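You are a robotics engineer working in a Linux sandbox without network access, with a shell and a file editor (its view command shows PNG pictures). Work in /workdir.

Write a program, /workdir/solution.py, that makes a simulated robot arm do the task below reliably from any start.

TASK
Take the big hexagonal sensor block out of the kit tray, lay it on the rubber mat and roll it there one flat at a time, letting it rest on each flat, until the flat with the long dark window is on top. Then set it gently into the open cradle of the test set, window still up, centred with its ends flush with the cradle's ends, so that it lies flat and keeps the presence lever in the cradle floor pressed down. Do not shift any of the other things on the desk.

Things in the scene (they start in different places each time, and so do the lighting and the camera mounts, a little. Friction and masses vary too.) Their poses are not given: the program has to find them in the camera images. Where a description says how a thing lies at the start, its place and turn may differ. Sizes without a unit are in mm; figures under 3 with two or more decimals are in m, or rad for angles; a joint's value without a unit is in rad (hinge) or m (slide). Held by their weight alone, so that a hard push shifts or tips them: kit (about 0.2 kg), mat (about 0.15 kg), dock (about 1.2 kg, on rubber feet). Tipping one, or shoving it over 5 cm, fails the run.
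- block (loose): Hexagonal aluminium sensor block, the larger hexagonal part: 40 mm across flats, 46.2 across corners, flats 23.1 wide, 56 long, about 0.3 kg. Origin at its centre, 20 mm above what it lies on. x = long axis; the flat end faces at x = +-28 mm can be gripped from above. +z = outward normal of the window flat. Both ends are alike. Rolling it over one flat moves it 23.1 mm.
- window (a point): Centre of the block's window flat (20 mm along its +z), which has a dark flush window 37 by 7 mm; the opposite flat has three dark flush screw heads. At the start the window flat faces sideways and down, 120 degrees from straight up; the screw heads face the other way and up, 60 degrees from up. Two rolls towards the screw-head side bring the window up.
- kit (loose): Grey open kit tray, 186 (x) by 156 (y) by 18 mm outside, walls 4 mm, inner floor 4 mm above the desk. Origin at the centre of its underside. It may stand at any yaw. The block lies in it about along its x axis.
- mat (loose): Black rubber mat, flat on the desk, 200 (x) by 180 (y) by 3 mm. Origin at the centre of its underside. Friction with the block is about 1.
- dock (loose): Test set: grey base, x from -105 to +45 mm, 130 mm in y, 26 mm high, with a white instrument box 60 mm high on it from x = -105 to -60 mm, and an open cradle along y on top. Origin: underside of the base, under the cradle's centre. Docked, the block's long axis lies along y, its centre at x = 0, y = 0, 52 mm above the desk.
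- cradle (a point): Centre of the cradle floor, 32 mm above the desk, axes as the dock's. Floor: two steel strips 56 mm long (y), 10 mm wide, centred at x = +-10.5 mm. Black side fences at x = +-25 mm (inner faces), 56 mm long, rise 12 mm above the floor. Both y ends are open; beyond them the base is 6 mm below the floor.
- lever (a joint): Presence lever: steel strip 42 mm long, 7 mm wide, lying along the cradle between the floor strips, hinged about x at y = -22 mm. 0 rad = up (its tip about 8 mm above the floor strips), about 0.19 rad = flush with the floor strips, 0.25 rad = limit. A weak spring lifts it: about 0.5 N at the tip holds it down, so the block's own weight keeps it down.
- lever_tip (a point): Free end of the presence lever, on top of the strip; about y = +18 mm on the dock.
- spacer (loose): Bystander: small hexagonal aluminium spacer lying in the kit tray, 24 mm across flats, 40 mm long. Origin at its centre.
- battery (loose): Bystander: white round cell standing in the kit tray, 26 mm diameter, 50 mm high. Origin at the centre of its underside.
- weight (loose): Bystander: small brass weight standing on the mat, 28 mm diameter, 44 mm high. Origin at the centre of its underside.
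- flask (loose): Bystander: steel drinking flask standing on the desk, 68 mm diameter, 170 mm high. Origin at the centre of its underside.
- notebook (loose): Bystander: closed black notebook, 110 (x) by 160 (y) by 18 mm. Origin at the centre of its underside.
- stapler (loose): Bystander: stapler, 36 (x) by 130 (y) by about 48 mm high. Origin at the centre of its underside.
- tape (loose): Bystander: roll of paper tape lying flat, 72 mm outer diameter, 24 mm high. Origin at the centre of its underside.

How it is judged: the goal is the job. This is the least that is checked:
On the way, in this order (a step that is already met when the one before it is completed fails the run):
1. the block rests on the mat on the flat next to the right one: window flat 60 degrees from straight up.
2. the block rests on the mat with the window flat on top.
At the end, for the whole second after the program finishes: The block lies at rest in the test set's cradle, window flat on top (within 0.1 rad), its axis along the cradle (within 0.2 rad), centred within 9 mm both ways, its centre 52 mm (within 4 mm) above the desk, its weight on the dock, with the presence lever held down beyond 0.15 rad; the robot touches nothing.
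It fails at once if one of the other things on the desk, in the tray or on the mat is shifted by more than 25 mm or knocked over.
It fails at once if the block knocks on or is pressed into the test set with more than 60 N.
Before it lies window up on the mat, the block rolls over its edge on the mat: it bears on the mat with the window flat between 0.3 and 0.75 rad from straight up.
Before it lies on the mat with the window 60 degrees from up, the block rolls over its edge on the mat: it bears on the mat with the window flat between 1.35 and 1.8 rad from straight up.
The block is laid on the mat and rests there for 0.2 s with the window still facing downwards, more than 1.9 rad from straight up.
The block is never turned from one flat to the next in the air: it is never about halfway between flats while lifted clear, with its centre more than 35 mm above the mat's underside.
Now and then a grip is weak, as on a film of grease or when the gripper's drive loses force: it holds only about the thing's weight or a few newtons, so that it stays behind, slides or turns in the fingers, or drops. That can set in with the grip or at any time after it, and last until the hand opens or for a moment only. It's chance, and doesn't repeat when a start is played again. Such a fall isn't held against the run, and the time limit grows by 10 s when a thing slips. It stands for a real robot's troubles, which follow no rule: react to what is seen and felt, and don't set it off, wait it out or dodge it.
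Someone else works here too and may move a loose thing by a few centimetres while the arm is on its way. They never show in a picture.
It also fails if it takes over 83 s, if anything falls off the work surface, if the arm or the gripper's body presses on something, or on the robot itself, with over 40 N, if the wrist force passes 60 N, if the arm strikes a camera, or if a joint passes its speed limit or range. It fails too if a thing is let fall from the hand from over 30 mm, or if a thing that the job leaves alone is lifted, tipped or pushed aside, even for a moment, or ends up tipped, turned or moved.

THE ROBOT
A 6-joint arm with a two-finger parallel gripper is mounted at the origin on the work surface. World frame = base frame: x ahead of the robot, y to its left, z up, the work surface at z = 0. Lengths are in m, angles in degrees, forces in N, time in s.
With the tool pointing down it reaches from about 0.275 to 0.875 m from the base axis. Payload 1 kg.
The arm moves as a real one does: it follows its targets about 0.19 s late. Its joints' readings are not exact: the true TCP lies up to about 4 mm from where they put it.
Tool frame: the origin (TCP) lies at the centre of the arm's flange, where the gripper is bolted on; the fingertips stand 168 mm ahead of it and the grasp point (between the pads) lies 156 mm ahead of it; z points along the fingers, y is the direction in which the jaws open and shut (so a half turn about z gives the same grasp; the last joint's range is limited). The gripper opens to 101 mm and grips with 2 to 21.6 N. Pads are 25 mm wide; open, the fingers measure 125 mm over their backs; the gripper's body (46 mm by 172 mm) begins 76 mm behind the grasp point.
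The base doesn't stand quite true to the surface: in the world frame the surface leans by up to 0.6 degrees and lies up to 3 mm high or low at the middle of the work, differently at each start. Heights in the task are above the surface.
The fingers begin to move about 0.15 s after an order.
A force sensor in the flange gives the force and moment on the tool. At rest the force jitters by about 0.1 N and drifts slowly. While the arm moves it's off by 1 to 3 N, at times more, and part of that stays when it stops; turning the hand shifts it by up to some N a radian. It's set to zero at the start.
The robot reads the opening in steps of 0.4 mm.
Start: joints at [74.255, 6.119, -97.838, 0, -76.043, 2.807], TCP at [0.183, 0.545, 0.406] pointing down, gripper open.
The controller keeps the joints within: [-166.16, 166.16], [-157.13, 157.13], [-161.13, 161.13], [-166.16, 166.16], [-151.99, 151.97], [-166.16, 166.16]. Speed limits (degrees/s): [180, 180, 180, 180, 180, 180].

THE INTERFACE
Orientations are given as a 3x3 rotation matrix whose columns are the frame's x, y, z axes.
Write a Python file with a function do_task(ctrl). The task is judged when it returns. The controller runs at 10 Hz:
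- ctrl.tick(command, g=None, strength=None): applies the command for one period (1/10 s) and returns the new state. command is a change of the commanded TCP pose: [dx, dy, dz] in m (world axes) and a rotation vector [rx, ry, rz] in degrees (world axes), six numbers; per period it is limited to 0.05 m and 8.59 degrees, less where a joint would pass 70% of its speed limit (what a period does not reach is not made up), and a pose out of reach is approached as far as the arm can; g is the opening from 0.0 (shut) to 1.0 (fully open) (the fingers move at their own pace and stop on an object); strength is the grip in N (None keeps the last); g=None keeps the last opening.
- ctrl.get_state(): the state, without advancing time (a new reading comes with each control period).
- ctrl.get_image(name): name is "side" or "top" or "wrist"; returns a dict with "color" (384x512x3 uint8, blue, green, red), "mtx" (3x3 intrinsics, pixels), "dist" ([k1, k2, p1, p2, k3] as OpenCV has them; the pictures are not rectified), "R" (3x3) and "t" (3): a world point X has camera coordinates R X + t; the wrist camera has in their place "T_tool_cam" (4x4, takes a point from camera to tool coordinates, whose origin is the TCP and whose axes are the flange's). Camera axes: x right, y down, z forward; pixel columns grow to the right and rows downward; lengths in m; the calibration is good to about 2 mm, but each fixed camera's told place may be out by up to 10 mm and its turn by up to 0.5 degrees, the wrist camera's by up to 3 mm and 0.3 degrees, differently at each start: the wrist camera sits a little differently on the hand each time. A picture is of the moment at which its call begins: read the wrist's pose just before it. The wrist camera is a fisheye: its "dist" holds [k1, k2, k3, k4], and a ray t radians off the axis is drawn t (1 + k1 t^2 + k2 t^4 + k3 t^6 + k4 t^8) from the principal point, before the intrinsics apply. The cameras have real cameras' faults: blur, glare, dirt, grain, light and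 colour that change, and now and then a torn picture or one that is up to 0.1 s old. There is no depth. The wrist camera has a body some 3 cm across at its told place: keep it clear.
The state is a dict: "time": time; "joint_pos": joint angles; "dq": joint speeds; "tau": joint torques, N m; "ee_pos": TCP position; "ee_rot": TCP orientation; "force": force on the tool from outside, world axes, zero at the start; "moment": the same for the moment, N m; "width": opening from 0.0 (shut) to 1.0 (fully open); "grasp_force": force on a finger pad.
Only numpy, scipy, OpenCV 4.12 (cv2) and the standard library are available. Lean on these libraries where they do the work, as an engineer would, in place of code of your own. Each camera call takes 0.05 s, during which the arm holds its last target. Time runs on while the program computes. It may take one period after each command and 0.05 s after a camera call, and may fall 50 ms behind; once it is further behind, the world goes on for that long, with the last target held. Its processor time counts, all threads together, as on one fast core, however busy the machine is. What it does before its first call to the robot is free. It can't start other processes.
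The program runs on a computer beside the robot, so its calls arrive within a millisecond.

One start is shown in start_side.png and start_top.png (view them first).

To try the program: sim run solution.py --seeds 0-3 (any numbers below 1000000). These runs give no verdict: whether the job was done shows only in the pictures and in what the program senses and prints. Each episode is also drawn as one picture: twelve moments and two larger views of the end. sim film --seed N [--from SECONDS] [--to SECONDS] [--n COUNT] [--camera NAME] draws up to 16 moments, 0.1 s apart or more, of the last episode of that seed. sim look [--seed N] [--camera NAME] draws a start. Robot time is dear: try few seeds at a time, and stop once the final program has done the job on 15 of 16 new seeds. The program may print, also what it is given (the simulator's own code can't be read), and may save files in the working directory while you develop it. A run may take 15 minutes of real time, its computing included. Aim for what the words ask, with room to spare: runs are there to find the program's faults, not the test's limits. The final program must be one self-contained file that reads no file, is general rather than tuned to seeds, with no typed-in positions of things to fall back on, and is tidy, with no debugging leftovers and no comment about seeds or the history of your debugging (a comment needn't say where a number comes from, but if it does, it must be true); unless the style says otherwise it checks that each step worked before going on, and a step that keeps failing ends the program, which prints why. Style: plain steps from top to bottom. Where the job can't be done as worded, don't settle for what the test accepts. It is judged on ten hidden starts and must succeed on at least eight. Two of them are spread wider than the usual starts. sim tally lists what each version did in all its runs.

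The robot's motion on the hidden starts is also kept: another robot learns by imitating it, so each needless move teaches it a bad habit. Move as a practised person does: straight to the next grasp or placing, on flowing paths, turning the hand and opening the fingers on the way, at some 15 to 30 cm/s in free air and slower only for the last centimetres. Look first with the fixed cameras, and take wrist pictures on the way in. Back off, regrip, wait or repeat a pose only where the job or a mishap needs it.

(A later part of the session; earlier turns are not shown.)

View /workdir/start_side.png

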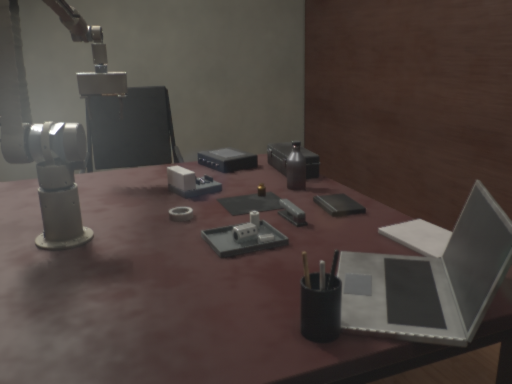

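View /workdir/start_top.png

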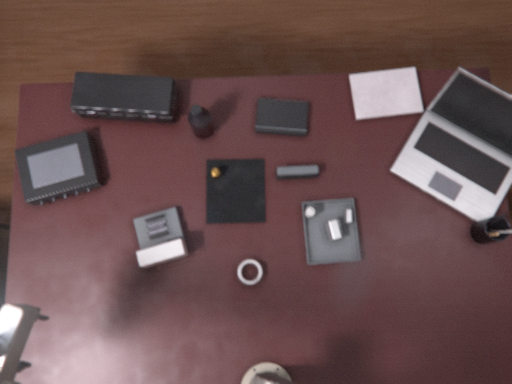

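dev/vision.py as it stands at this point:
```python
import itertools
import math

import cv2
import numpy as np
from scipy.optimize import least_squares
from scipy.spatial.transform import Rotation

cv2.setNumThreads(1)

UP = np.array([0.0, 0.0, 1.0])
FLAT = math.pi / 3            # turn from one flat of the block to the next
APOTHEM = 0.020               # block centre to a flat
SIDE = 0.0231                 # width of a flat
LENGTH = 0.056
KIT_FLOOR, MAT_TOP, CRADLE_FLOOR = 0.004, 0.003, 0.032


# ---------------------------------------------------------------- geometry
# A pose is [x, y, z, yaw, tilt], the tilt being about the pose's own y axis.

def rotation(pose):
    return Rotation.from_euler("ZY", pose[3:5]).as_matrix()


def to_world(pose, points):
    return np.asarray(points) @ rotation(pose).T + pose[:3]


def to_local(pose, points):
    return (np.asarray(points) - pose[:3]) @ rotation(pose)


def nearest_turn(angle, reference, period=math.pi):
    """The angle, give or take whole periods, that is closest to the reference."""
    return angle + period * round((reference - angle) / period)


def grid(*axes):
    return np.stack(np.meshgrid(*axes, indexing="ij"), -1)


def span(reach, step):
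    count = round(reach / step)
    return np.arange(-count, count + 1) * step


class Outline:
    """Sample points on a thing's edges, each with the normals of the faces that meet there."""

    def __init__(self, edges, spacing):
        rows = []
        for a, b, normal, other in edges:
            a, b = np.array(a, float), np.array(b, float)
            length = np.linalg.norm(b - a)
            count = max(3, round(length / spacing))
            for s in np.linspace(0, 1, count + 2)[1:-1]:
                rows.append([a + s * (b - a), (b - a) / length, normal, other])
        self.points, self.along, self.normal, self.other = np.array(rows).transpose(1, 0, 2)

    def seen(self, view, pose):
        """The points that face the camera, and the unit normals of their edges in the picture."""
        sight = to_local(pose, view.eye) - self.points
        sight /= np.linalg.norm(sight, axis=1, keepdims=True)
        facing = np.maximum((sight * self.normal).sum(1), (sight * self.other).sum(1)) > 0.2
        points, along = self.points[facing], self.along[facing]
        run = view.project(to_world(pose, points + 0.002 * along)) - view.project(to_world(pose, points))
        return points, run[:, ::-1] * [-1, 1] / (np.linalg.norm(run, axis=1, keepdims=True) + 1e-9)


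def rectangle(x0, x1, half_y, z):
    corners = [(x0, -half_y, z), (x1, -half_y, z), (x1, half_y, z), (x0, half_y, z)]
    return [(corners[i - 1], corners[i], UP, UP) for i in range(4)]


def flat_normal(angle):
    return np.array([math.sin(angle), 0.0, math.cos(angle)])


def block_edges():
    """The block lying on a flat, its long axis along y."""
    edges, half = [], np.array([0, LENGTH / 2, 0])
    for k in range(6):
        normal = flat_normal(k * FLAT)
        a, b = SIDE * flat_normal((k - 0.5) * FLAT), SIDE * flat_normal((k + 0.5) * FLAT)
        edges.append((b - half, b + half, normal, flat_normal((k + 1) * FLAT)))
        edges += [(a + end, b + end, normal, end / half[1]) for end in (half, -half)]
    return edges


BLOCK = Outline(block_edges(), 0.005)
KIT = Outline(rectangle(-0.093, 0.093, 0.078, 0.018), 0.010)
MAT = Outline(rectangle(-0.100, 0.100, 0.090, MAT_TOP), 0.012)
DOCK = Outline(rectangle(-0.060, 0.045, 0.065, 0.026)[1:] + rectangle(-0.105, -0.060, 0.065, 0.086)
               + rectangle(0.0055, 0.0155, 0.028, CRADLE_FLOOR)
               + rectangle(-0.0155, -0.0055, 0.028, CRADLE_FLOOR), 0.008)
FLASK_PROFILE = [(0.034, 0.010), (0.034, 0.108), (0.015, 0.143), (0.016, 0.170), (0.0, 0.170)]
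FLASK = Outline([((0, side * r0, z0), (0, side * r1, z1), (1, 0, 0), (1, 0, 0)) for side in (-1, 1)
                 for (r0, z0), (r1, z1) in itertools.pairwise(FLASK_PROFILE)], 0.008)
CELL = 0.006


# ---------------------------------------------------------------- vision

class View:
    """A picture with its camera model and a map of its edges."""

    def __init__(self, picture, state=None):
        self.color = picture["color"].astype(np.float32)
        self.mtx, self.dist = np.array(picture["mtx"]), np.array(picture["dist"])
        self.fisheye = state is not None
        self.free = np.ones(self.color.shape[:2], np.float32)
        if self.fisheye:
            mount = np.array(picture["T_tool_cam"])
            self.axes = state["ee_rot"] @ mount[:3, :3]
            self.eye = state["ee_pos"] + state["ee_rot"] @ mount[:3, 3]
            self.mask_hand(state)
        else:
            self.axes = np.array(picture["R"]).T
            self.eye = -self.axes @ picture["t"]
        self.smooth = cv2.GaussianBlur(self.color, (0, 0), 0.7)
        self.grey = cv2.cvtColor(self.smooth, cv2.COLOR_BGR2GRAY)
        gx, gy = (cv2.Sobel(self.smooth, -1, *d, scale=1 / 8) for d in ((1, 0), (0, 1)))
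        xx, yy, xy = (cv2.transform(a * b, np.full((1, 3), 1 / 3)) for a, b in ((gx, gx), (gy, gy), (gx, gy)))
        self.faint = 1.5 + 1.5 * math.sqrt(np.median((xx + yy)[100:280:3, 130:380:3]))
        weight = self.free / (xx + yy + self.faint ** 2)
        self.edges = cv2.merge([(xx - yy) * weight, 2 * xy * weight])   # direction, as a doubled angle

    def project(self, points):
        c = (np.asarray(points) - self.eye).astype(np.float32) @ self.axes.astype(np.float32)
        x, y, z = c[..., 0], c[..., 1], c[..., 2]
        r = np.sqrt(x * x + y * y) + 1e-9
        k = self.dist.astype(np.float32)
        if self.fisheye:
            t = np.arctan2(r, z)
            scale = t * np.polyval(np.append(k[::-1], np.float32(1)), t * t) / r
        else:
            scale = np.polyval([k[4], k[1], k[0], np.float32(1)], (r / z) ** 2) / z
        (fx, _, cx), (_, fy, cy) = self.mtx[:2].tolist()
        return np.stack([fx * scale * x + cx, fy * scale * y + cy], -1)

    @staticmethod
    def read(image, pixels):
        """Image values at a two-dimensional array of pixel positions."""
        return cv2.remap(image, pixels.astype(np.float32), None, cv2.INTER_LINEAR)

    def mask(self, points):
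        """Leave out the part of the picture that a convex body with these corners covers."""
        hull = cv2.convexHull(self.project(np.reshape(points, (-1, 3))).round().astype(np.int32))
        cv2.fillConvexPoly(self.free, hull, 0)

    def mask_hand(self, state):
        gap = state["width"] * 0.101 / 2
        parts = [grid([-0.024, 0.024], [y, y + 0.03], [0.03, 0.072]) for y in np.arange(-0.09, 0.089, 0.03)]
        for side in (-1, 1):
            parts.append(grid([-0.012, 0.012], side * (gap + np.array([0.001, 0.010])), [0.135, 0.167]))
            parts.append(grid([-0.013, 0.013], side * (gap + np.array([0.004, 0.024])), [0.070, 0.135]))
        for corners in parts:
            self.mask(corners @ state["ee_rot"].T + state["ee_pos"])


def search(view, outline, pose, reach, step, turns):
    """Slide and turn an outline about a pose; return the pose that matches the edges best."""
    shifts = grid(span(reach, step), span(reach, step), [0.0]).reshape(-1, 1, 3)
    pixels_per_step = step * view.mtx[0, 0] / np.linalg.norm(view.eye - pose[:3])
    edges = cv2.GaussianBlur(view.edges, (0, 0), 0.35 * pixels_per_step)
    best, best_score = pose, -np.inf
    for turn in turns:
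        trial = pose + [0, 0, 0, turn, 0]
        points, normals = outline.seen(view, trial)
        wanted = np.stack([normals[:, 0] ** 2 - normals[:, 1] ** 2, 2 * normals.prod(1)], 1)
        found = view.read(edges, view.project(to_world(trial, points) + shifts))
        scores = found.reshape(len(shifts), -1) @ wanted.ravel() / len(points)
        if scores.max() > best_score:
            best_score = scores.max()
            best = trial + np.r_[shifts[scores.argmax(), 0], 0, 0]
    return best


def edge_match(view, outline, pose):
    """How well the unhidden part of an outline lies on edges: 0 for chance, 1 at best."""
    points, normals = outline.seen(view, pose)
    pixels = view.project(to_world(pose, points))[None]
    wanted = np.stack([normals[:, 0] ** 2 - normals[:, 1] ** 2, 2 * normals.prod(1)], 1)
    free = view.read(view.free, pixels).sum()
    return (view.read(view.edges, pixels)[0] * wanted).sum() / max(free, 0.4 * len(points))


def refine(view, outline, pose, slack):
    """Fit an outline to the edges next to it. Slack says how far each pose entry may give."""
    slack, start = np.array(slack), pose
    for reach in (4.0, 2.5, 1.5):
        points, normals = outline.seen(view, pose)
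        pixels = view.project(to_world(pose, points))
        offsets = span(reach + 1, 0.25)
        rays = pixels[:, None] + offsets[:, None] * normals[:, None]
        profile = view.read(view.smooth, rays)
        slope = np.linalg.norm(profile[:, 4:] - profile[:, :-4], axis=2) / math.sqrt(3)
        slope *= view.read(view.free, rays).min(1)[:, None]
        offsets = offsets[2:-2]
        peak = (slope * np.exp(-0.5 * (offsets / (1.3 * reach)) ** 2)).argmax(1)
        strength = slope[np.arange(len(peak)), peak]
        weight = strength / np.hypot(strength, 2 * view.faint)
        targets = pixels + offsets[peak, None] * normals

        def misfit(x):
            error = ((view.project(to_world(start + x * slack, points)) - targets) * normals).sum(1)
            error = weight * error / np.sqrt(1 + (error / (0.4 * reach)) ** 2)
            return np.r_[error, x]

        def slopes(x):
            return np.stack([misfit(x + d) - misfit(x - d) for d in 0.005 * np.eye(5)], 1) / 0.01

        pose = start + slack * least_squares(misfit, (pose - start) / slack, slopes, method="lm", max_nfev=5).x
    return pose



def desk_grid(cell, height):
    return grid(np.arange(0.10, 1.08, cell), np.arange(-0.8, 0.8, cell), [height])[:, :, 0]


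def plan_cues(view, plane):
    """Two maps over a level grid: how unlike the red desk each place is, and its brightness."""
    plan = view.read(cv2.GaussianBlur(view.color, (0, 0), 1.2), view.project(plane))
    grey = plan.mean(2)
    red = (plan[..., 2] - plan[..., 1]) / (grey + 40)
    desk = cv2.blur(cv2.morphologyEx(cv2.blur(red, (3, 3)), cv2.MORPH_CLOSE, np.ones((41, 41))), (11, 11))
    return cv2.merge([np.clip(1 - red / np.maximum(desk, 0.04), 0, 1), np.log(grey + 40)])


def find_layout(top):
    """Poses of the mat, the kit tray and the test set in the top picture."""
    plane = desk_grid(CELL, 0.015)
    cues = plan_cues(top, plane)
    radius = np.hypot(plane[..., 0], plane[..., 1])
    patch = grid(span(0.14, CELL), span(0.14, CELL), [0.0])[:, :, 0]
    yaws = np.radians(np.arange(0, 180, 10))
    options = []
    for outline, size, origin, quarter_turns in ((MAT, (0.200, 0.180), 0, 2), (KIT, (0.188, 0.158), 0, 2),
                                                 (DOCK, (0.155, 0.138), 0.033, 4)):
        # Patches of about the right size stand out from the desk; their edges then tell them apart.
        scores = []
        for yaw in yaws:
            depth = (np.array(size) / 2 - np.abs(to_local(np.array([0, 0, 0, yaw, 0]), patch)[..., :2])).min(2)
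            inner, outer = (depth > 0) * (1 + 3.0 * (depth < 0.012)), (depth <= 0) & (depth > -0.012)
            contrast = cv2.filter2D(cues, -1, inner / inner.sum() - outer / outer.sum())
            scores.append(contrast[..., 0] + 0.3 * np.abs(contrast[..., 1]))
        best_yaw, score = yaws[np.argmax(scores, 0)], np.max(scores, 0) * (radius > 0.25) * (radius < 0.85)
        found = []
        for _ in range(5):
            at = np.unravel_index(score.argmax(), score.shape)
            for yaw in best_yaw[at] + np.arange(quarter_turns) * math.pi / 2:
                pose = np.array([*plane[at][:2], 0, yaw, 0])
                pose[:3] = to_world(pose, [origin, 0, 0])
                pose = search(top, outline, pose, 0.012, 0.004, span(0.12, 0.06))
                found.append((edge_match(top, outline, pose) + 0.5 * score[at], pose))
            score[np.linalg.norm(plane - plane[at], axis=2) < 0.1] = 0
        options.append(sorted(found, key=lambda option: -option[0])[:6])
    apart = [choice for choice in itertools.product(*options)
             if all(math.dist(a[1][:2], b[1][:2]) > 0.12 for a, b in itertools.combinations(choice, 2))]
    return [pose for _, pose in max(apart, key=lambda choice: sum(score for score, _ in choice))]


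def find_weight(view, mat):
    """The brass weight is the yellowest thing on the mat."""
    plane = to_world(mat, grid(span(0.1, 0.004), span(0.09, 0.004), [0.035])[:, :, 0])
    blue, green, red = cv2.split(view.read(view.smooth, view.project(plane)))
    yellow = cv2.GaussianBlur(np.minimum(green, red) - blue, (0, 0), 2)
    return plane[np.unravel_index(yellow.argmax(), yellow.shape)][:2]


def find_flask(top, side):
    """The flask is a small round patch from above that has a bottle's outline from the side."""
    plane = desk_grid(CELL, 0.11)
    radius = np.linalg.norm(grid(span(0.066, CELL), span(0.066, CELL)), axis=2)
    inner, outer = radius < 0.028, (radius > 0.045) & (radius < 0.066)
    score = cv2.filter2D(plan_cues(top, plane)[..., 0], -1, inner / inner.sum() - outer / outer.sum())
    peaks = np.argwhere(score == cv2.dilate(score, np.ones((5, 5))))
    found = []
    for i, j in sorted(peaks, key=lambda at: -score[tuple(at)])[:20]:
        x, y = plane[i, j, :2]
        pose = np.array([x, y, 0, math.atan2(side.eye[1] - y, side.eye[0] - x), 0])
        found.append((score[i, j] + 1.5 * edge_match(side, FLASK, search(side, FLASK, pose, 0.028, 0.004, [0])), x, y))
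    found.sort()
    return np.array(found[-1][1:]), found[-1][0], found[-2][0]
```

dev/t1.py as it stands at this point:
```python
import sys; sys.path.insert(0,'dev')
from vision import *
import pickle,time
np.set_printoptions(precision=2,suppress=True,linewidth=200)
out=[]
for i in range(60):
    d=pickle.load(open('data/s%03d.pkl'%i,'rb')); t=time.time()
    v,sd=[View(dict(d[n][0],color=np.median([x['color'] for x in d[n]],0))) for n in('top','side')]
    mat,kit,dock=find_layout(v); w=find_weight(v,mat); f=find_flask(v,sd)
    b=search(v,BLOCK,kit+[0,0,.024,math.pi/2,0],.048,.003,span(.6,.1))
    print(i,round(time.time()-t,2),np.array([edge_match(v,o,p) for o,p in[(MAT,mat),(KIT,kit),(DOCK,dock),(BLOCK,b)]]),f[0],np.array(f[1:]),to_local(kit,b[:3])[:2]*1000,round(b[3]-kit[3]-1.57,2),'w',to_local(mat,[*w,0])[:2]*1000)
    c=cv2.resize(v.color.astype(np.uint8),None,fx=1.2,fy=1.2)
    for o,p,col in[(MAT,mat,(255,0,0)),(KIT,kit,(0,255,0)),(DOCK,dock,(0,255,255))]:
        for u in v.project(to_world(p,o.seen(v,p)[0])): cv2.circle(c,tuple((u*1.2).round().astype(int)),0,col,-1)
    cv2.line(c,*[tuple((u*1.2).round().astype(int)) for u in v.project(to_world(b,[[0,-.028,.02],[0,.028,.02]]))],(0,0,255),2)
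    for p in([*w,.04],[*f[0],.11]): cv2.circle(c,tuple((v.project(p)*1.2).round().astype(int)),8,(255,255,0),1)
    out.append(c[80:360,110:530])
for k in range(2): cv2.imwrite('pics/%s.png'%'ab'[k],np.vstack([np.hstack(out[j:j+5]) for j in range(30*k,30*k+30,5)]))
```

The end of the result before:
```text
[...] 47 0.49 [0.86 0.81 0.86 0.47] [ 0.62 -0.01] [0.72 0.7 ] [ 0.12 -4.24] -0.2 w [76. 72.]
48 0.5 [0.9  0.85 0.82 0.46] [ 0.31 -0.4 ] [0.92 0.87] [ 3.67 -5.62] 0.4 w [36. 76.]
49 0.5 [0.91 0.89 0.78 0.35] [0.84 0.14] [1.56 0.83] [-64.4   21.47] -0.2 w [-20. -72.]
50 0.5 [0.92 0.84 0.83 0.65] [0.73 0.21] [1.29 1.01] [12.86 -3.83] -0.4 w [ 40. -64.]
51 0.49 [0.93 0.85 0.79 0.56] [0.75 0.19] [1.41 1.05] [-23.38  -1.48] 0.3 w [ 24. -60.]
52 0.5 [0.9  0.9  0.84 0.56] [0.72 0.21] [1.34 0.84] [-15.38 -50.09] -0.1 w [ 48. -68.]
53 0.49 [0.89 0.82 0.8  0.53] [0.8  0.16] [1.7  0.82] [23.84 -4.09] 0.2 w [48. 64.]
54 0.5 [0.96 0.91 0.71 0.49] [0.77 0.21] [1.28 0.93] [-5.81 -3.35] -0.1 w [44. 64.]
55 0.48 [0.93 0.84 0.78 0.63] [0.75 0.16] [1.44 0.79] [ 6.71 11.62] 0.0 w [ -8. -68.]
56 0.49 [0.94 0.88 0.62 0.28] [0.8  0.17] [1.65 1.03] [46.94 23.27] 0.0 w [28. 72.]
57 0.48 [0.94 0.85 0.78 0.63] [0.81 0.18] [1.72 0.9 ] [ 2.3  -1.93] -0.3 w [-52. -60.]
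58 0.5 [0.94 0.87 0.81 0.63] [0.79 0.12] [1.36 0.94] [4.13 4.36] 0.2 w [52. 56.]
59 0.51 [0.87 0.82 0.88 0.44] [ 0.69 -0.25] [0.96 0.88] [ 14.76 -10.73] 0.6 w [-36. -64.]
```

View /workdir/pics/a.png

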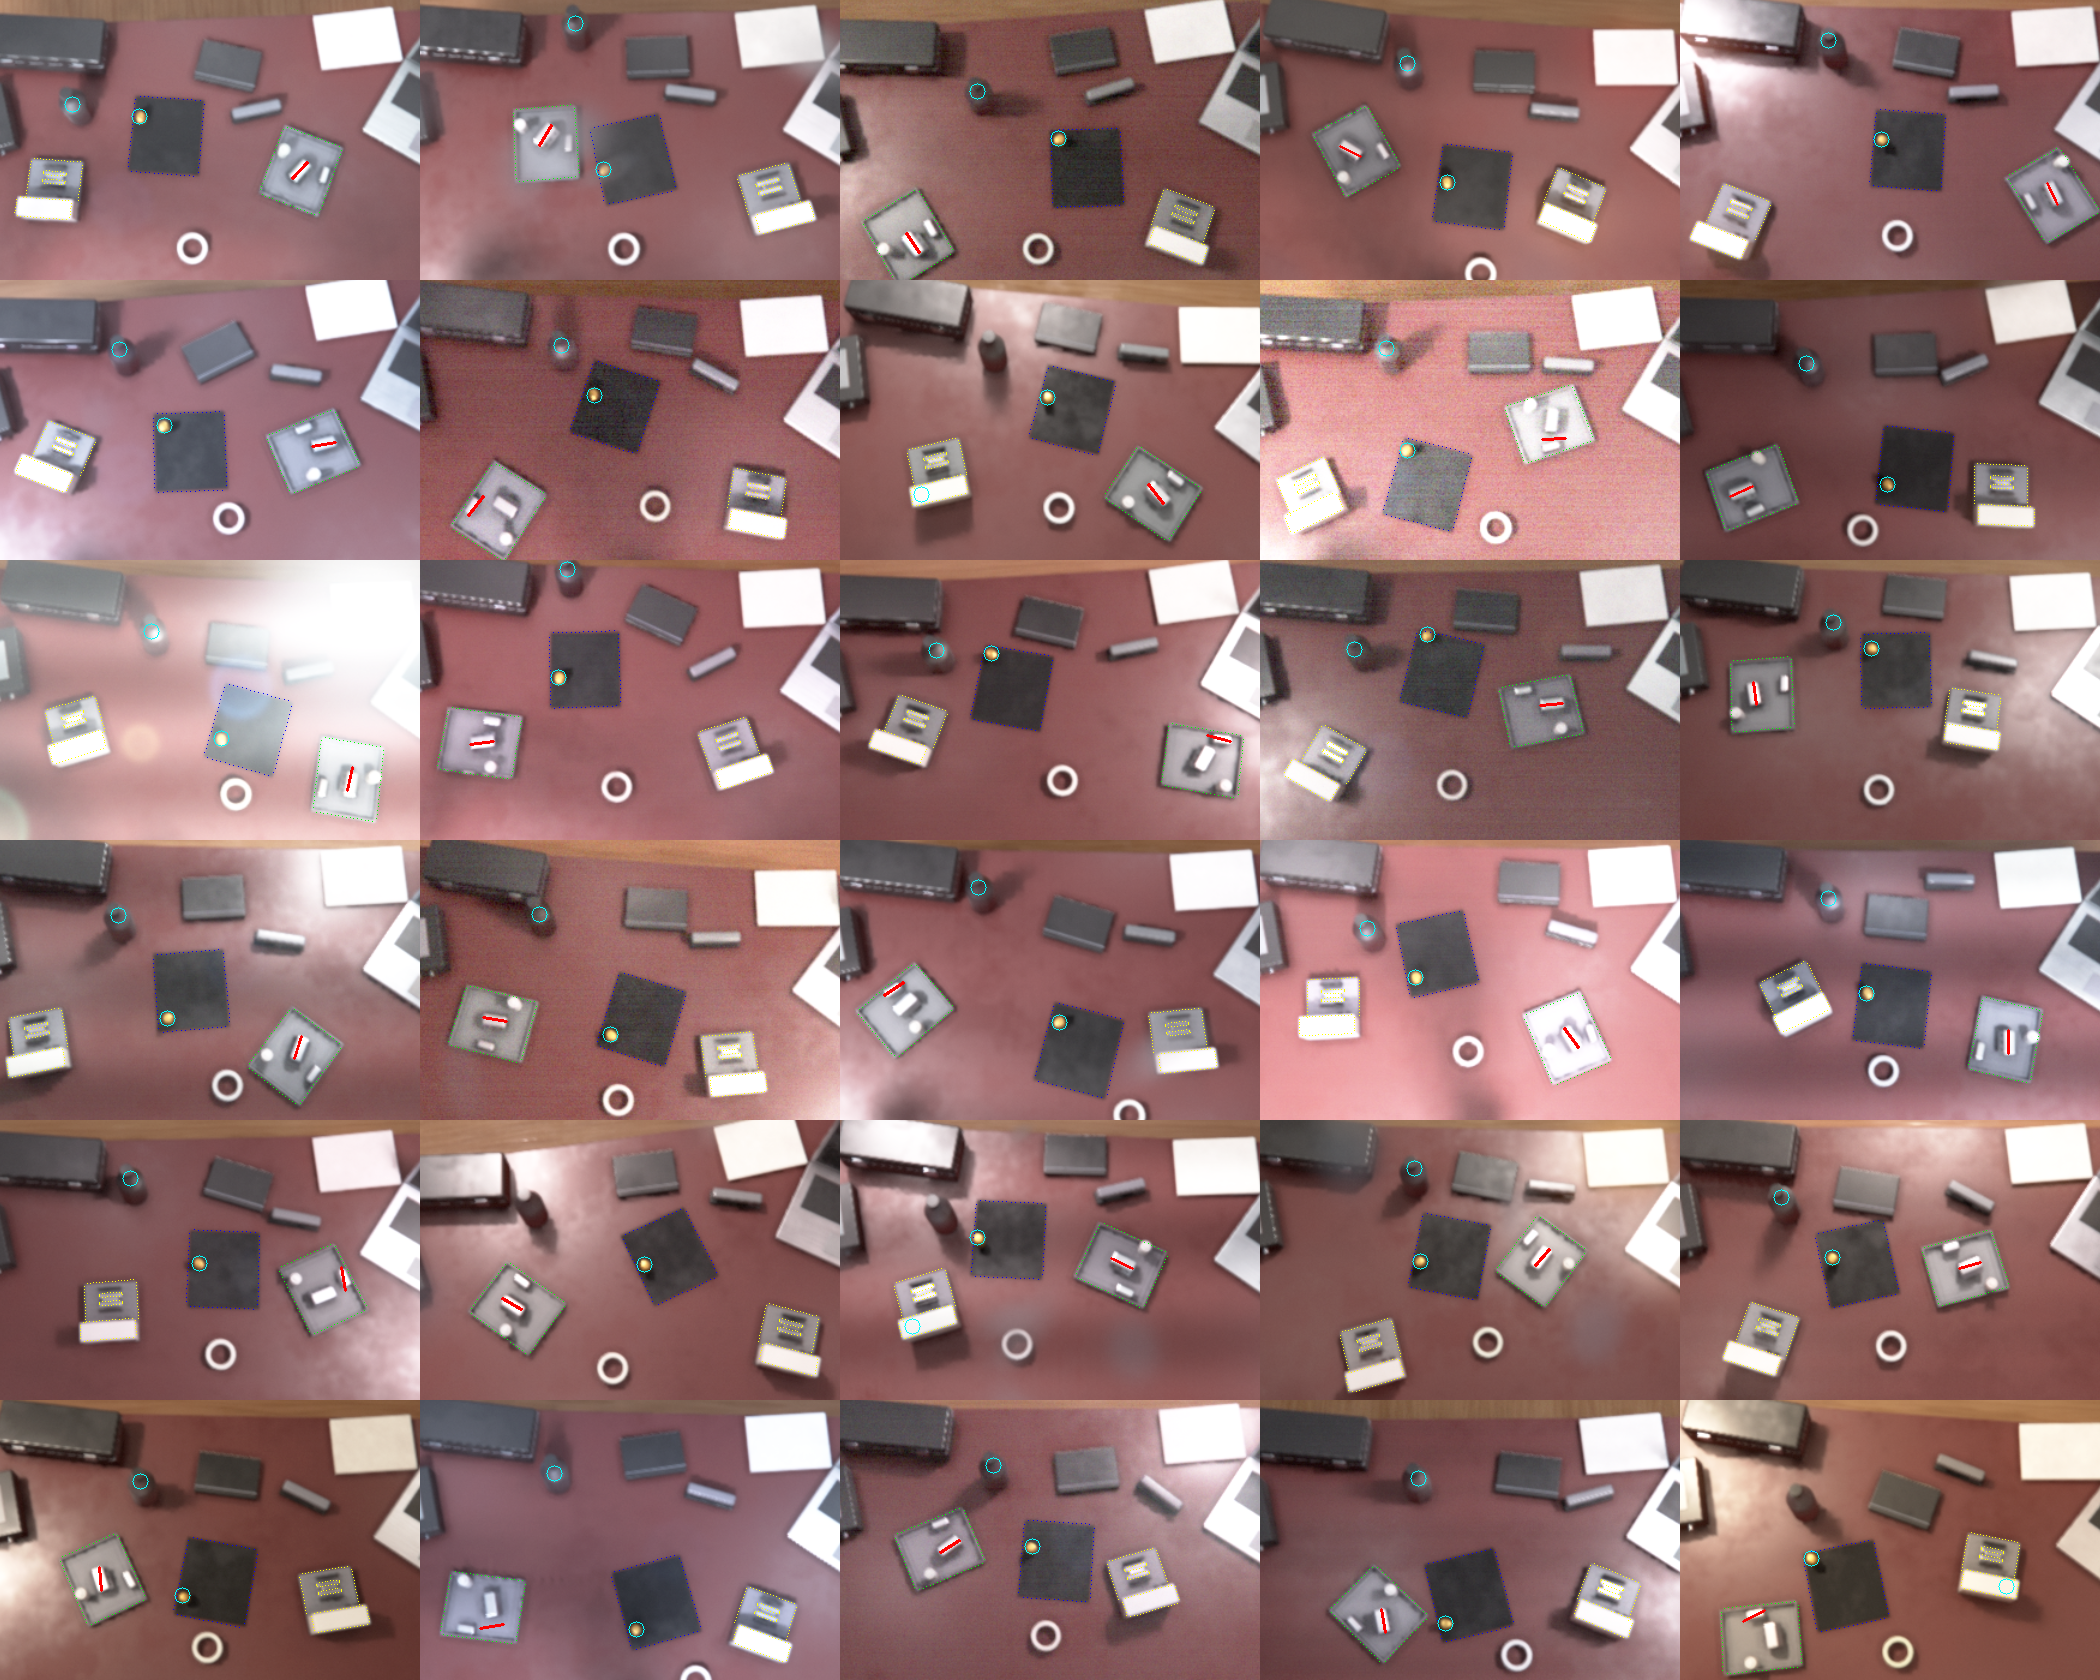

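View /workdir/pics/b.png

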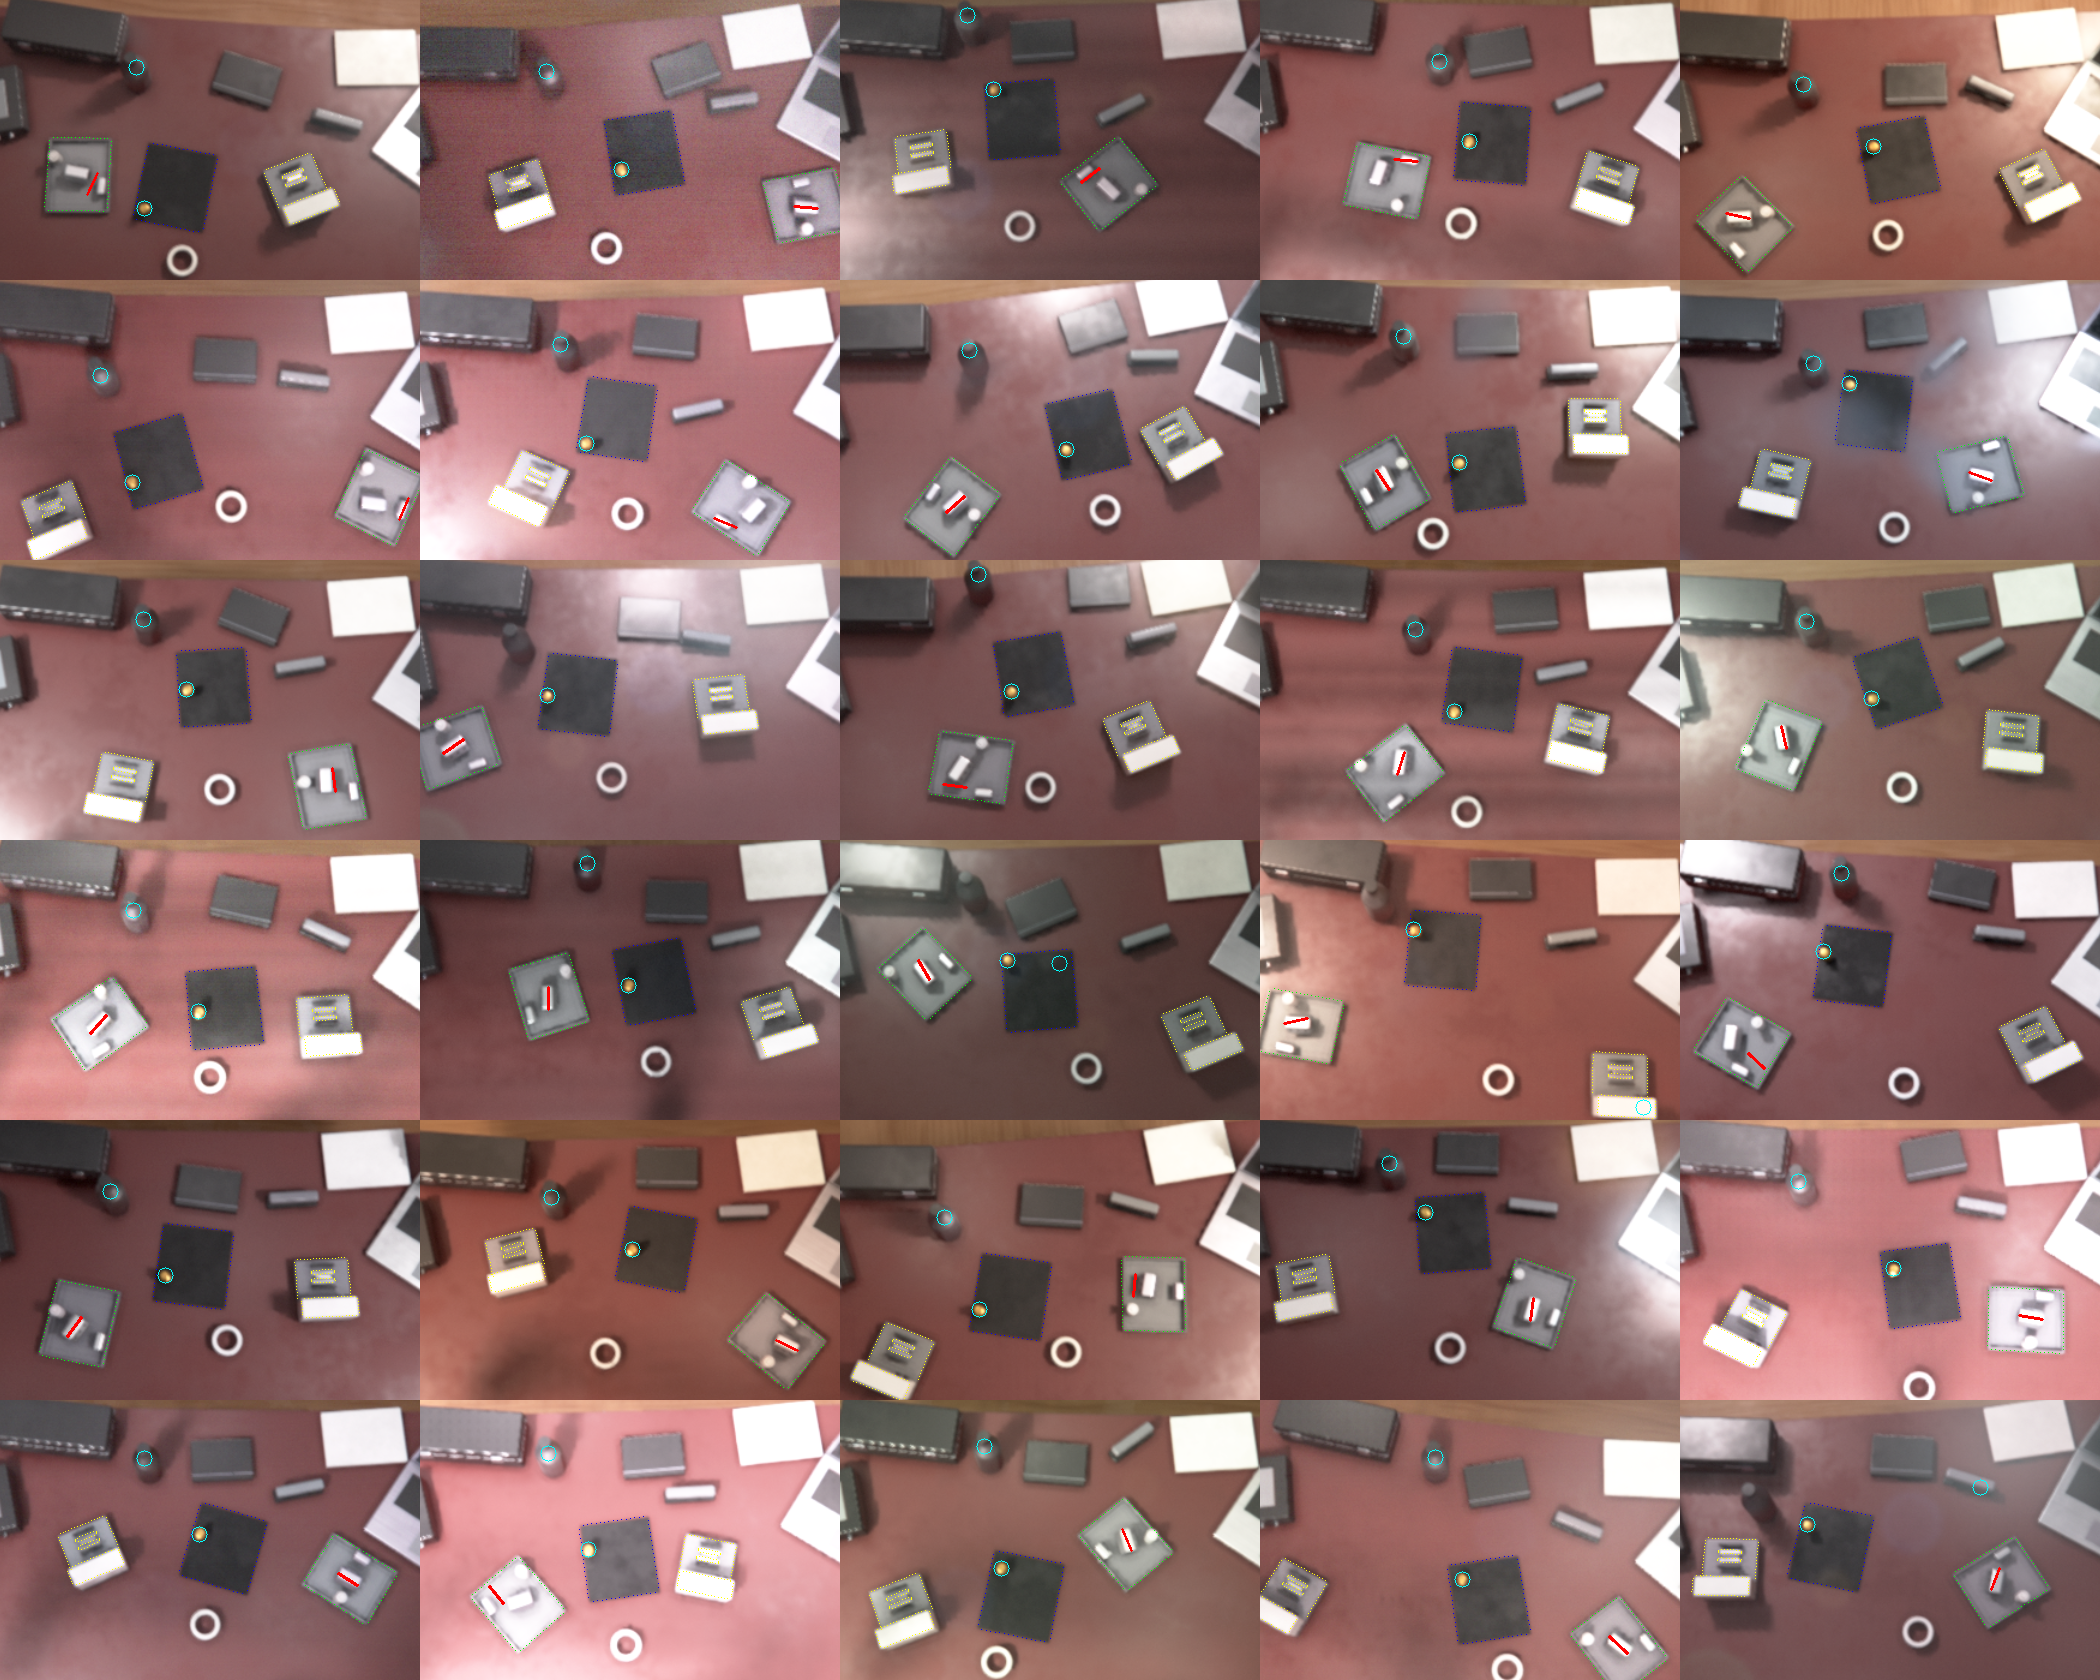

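```bash
cd /workdir; python3 - <<'E'
s=open('dev/vision.py').read()
s=s.replace('''    score = cv2.filter2D(plan_cues(top, plane)[..., 0], -1, inner / inner.sum() - outer / outer.sum())
''','''    contrast = cv2.filter2D(plan_cues(top, plane), -1, inner / inner.sum() - outer / outer.sum())
    score = contrast[..., 0] - 0.7 * contrast[..., 1]
''').replace("desk_grid(CELL, 0.11)","desk_grid(CELL, 0.10)").replace("a small round patch","a small dark patch")
s=s.replace('''        found = view.read(edges, view.project(to_world(trial, points) + shifts))
        scores = found.reshape(len(shifts), -1) @ wanted.ravel() / len(points)
''','''        found = view.read(edges, view.project(to_world(trial, points) + shifts))
        scores = found.reshape(len(shifts), -1) @ wanted.ravel() / len(points)
        if outline is BLOCK:    # its top flat shines brighter than what is around it
            inner, outer = (view.read(view.grey, view.project(to_world(trial, p) + shifts)) for p in (TOP_FLAT, AROUND))
            scores += 0.3 * np.tanh((np.sort(inner)[:, 2] - outer.mean(1)) / (10 * view.faint))
''')
s=s.replace("KIT = Out",'''TOP_FLAT = grid([-0.007, 0.007], span(0.022, 0.011), [APOTHEM]).reshape(-1, 3)
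AROUND = np.vstack([TOP_FLAT * [2.4, 1, 1], grid(span(0.007, 0.007), [-0.034, 0.034], [APOTHEM]).reshape(-1, 3)])
KIT = Out''',1)
open('dev/vision.py','w').write(s)
s=open('dev/t1.py').read()
s=s.replace("span(.6,.1))","np.arange(0,3.14,.13))")
s=s[:s.index("    c=cv2.resize")]+'''    pl=to_world(b,grid(span(.085,.0008),span(.085,.0008),[.016])[:,:,0]); c=v.read(v.color,v.project(pl)).astype(np.uint8)
    for y in(-1,1): cv2.rectangle(c,(int(106+y*45),106-16),(int(106+y*60),106+16),(0,0,255),1)
    cv2.putText(c,str(i),(3,15),0,.5,(0,255,255)); out.append(c)
cv2.imwrite('pics/a.png',np.vstack([np.hstack(out[j:j+10]) for j in range(0,60,10)]))
'''
open('dev/t1.py','w').write(s)
E
python3 dev/t1.py | cut -c1-95
```

View /workdir/pics/a.png

```text
0 0.52 [0.93 0.85 0.79 0.62] [0.69 0.34] [1.36 1.17] [ 7.89 -3.12] 2.73 w [-36. -68.]
1 0.53 [0.84 0.85 0.86 0.61] [0.89 0.11] [1.76 1.35] [14.79 -3.89] 2.47 w [-20.  76.]
2 0.52 [0.8  0.76 0.78 0.54] [0.73 0.15] [1.71 1.26] [-24.15  -8.05] 0.13 w [68. 72.]
3 0.52 [0.95 0.78 0.84 0.5 ] [0.55 0.8 ] [1.24 1.14] [-0.05 10.82] 0.52 w [-4. 64.]
4 0.52 [0.94 0.77 0.89 0.56] [0.56 0.8 ] [1.68 1.36] [1.9  9.29] 2.99 w [12. 68.]
5 0.52 [0.95 0.91 0.84 0.61] [0.77 0.19] [1.5  1.32] [-25.57  -1.79] 2.99 w [60. 60.]
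6 0.52 [0.77 0.84 0.79 0.5 ] [0.84 0.8 ] [1.16 1.08] [-15.7   15.19] 1.69 w [ -4. -56.]
7 0.51 [0.92 0.84 0.8  0.53] [0.75 0.17] [1.55 1.44] [-8.2  2.2] 2.86 w [ -4. -68.]
8 0.52 [0.74 0.77 0.49 0.41] [0.83 0.8 ] [1.36 1.34] [-6.61 -1.17] 1.17 w [-64. -68.]
9 0.53 [0.92 0.84 0.81 0.64] [0.74 0.17] [1.48 1.34] [23.55  5.52] 0.13 w [ 52. -64.]
10 0.53 [0.87 0.76 0.67 0.43] [0.53 0.8 ] [1.7  1.64] [18.22 -0.92] 0.13 w [ 48. -60.]
11 0.52 [0.94 0.84 0.91 0.54] [0.89 0.14] [1.61 1.35] [-12.26   1.61] 0.39 w [-28.  64.]
12 0.53 [0.9  0.84 0.86 0.53] [ 0.41 -0.7 ] [1.4  1.38] [ 0.7  -2.92] 1.3 w [-68. -64.]
13 0.52 [0.68 0.7  0.86 0.53] [0.72 0.28] [1.48 1.29] [-25.2  -4.7] 2.99 w [-80. -56.]
14 0.51 [0.87 0.77 0.76 0.58] [0.75 0.16] [1.47 1.35] [-4.59 12.61] 0.13 w [48. 60.]
15 0.5 [0.89 0.84 0.78 0.54] [0.71 0.22] [1.47 1.12] [-17.41  -1.71] 0.26 w [-72.  64.]
16 0.52 [0.85 0.76 0.77 0.5 ] [0.1 0.7] [1.47 1.32] [-8.34 -4.52] 0.13 w [ 68. -60.]
17 0.52 [0.93 0.86 0.79 0.65] [0.54 0.8 ] [1.32 1.01] [-15.58 -51.36] 2.99 w [-48. -64.]
18 0.53 [0.95 0.94 0.63 0.58] [0.5 0.8] [1.58 1.51] [-5.14 -4.31] 0.26 w [-60.  64.]
19 0.52 [0.9  0.8  0.73 0.59] [0.78 0.13] [1.61 1.55] [8.75 2.09] 0.13 w [-16. -68.]
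20 0.52 [0.89 0.8  0.8  0.59] [ 0.35 -0.7 ] [1.13 1.1 ] [-20.83  12.3 ] 1.3 w [ 4. 60.]
21 0.51 [0.91 0.8  0.79 0.53] [ 0.79 -0.8 ] [1.45 1.43] [10.66  1.83] 0.13 w [ 0. 72.]
22 0.51 [0.86 0.75 0.84 0.57] [0.66 0.8 ] [1.06 1.03] [0. 0.] 0.0 w [-8. 76.]
23 0.52 [0.9  0.77 0.81 0.44] [0.79 0.13] [1.43 1.  ] [-2.41 -1.79] 3.12 w [ 36. -68.]
24 0.53 [0.86 0.85 0.83 0.56] [0.62 0.8 ] [1.24 1.01] [-8.63  2.57] 0.0 w [20. 56.]
25 0.53 [0.88 0.81 0.79 0.56] [0.47 0.8 ] [1.73 1.55] [-5.37  2.68] 2.86 w [ 56. -72.]
26 0.52 [0.94 0.89 0.84 0.59] [0.73 0.19] [1.62 1.02] [-26.48  -6.07] 1.82 w [-56.  68.]
27 0.52 [0.83 0.73 0.79 0.66] [0.74 0.14] [1.6 1.2] [-27.52  11.93] 0.26 w [24. 64.]
28 0.51 [0.91 0.86 0.76 0.57] [0.74 0.12] [1.49 1.08] [-25.33   4.94] 2.6 w [-60.  72.]
29 0.51 [0.91 0.83 0.79 0.63] [0.6 0.8] [1.38 1.36] [-33.54  -0.18] 1.69 w [76. 68.]
30 0.51 [0.9  0.79 0.85 0.51] [0.47 0.8 ] [1.35 1.26] [ 2.81 -3.17] 1.3 w [ 72. -60.]
31 0.51 [0.85 0.79 0.71 0.54] [0.1  0.63] [1.54 1.28] [12.95  7.57] 2.86 w [-44.  64.]
32 0.5 [0.82 0.81 0.84 0.56] [ 0.41 -0.6 ] [1.4  1.03] [17.33 13.29] 1.69 w [72. 64.]
33 0.5 [0.94 0.88 0.84 0.59] [0.1  0.72] [1.13 1.08] [ 17.38 -12.17] 1.43 w [-8. 56.]
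34 0.51 [0.92 0.83 0.82 0.55] [0.72 0.2 ] [1.46 1.4 ] [14.91 -1.63] 0.91 w [36. 56.]
35 0.52 [0.89 0.86 0.77 0.62] [ 0.36 -0.69] [1.38 1.17] [ 29.52 -12.08] 1.82 w [-40.  72.]
36 0.52 [0.92 0.85 0.79 0.58] [0.78 0.17] [1.34 1.28] [-24.64  -7.07] 1.43 w [ 84. -64.]
37 0.52 [0.94 0.83 0.88 0.53] [0.77 0.14] [1.65 1.43] [-10.43   6.65] 2.86 w [-32.  64.]
38 0.51 [0.9  0.83 0.81 0.49] [0.78 0.18] [1.71 1.37] [0. 0.] 0.0 w [16. 64.]
39 0.52 [0.77 0.7  0.82 0.53] [0.73 0.16] [1.79 1.37] [4.52 8.34] 2.6 w [-52. -68.]
40 0.51 [0.93 0.91 0.9  0.54] [0.78 0.17] [1.22 1.07] [13.9   9.73] 2.99 w [-12.  68.]
41 0.51 [0.88 0.78 0.87 0.64] [ 0.4  -0.61] [1.42 1.15] [-4.61  4.87] 0.26 w [ 20. -72.]
42 0.51 [0.9  0.8  0.8  0.57] [0.9  0.12] [1.51 1.34] [21.95 11.41] 1.17 w [-48.  60.]
43 0.5 [0.86 0.8  0.76 0.51] [0.75 0.13] [1.64 1.12] [-29.22  -6.81] 0.78 w [ 76. -60.]
44 0.51 [0.86 0.82 0.84 0.46] [1.03 0.8 ] [1.53 1.44] [-18.54   5.04] 0.65 w [-28.  80.]
45 0.52 [0.92 0.82 0.75 0.6 ] [ 0.38 -0.7 ] [1.31 1.17] [1.56 6.52] 0.26 w [-12.  64.]
46 0.52 [0.89 0.91 0.88 0.52] [0.86 0.1 ] [1.84 1.19] [-11.5    3.42] 2.99 w [-8. 68.]
47 0.51 [0.86 0.81 0.86 0.47] [0.68 0.8 ] [1.22 1.09] [ 2.18 -2.06] 2.99 w [76. 72.]
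48 0.51 [0.9  0.85 0.82 0.46] [0.7 0.8] [1.27 1.25] [ 3.67 -5.62] 0.39 w [36. 76.]
49 0.51 [0.91 0.89 0.78 0.59] [0.85 0.14] [1.71 1.53] [21.47  4.02] 1.95 w [-20. -72.]
50 0.51 [0.92 0.84 0.83 0.65] [1.02 0.8 ] [1.48 1.1 ] [12.86 -3.83] 2.73 w [ 40. -64.]
51 0.52 [0.93 0.85 0.79 0.57] [0.75 0.18] [1.41 1.31] [-21.44  -7.9 ] 3.12 w [ 24. -60.]
52 0.52 [0.9  0.9  0.84 0.56] [ 0.81 -0.8 ] [1.35 1.28] [-16.17 -16.96] 2.99 w [ 48. -68.]
53 0.52 [0.89 0.82 0.8  0.53] [0.81 0.16] [1.65 1.37] [24.86 -6.91] 0.13 w [48. 64.]
54 0.53 [0.96 0.91 0.71 0.46] [0.92 0.8 ] [1.39 1.35] [-5.63 -6.35] 3.12 w [44. 64.]
55 0.53 [0.93 0.84 0.78 0.58] [0.76 0.16] [1.44 1.1 ] [8.36 9.12] 0.0 w [ -8. -68.]
56 0.51 [0.94 0.88 0.62 0.55] [1.04 0.8 ] [1.43 1.41] [-3.49 -8.82] 1.17 w [28. 72.]
57 0.51 [0.94 0.85 0.78 0.62] [0.81 0.17] [1.59 1.07] [ 2.3  -1.93] 2.86 w [-52. -60.]
58 0.52 [0.94 0.87 0.81 0.63] [0.52 0.8 ] [1.42 1.42] [4.13 4.36] 0.26 w [52. 56.]
59 0.53 [0.87 0.82 0.88 0.59] [ 0.81 -0.8 ] [1.34 1.3 ] [16.1  -8.05] 0.91 w [-36. -64.]
```

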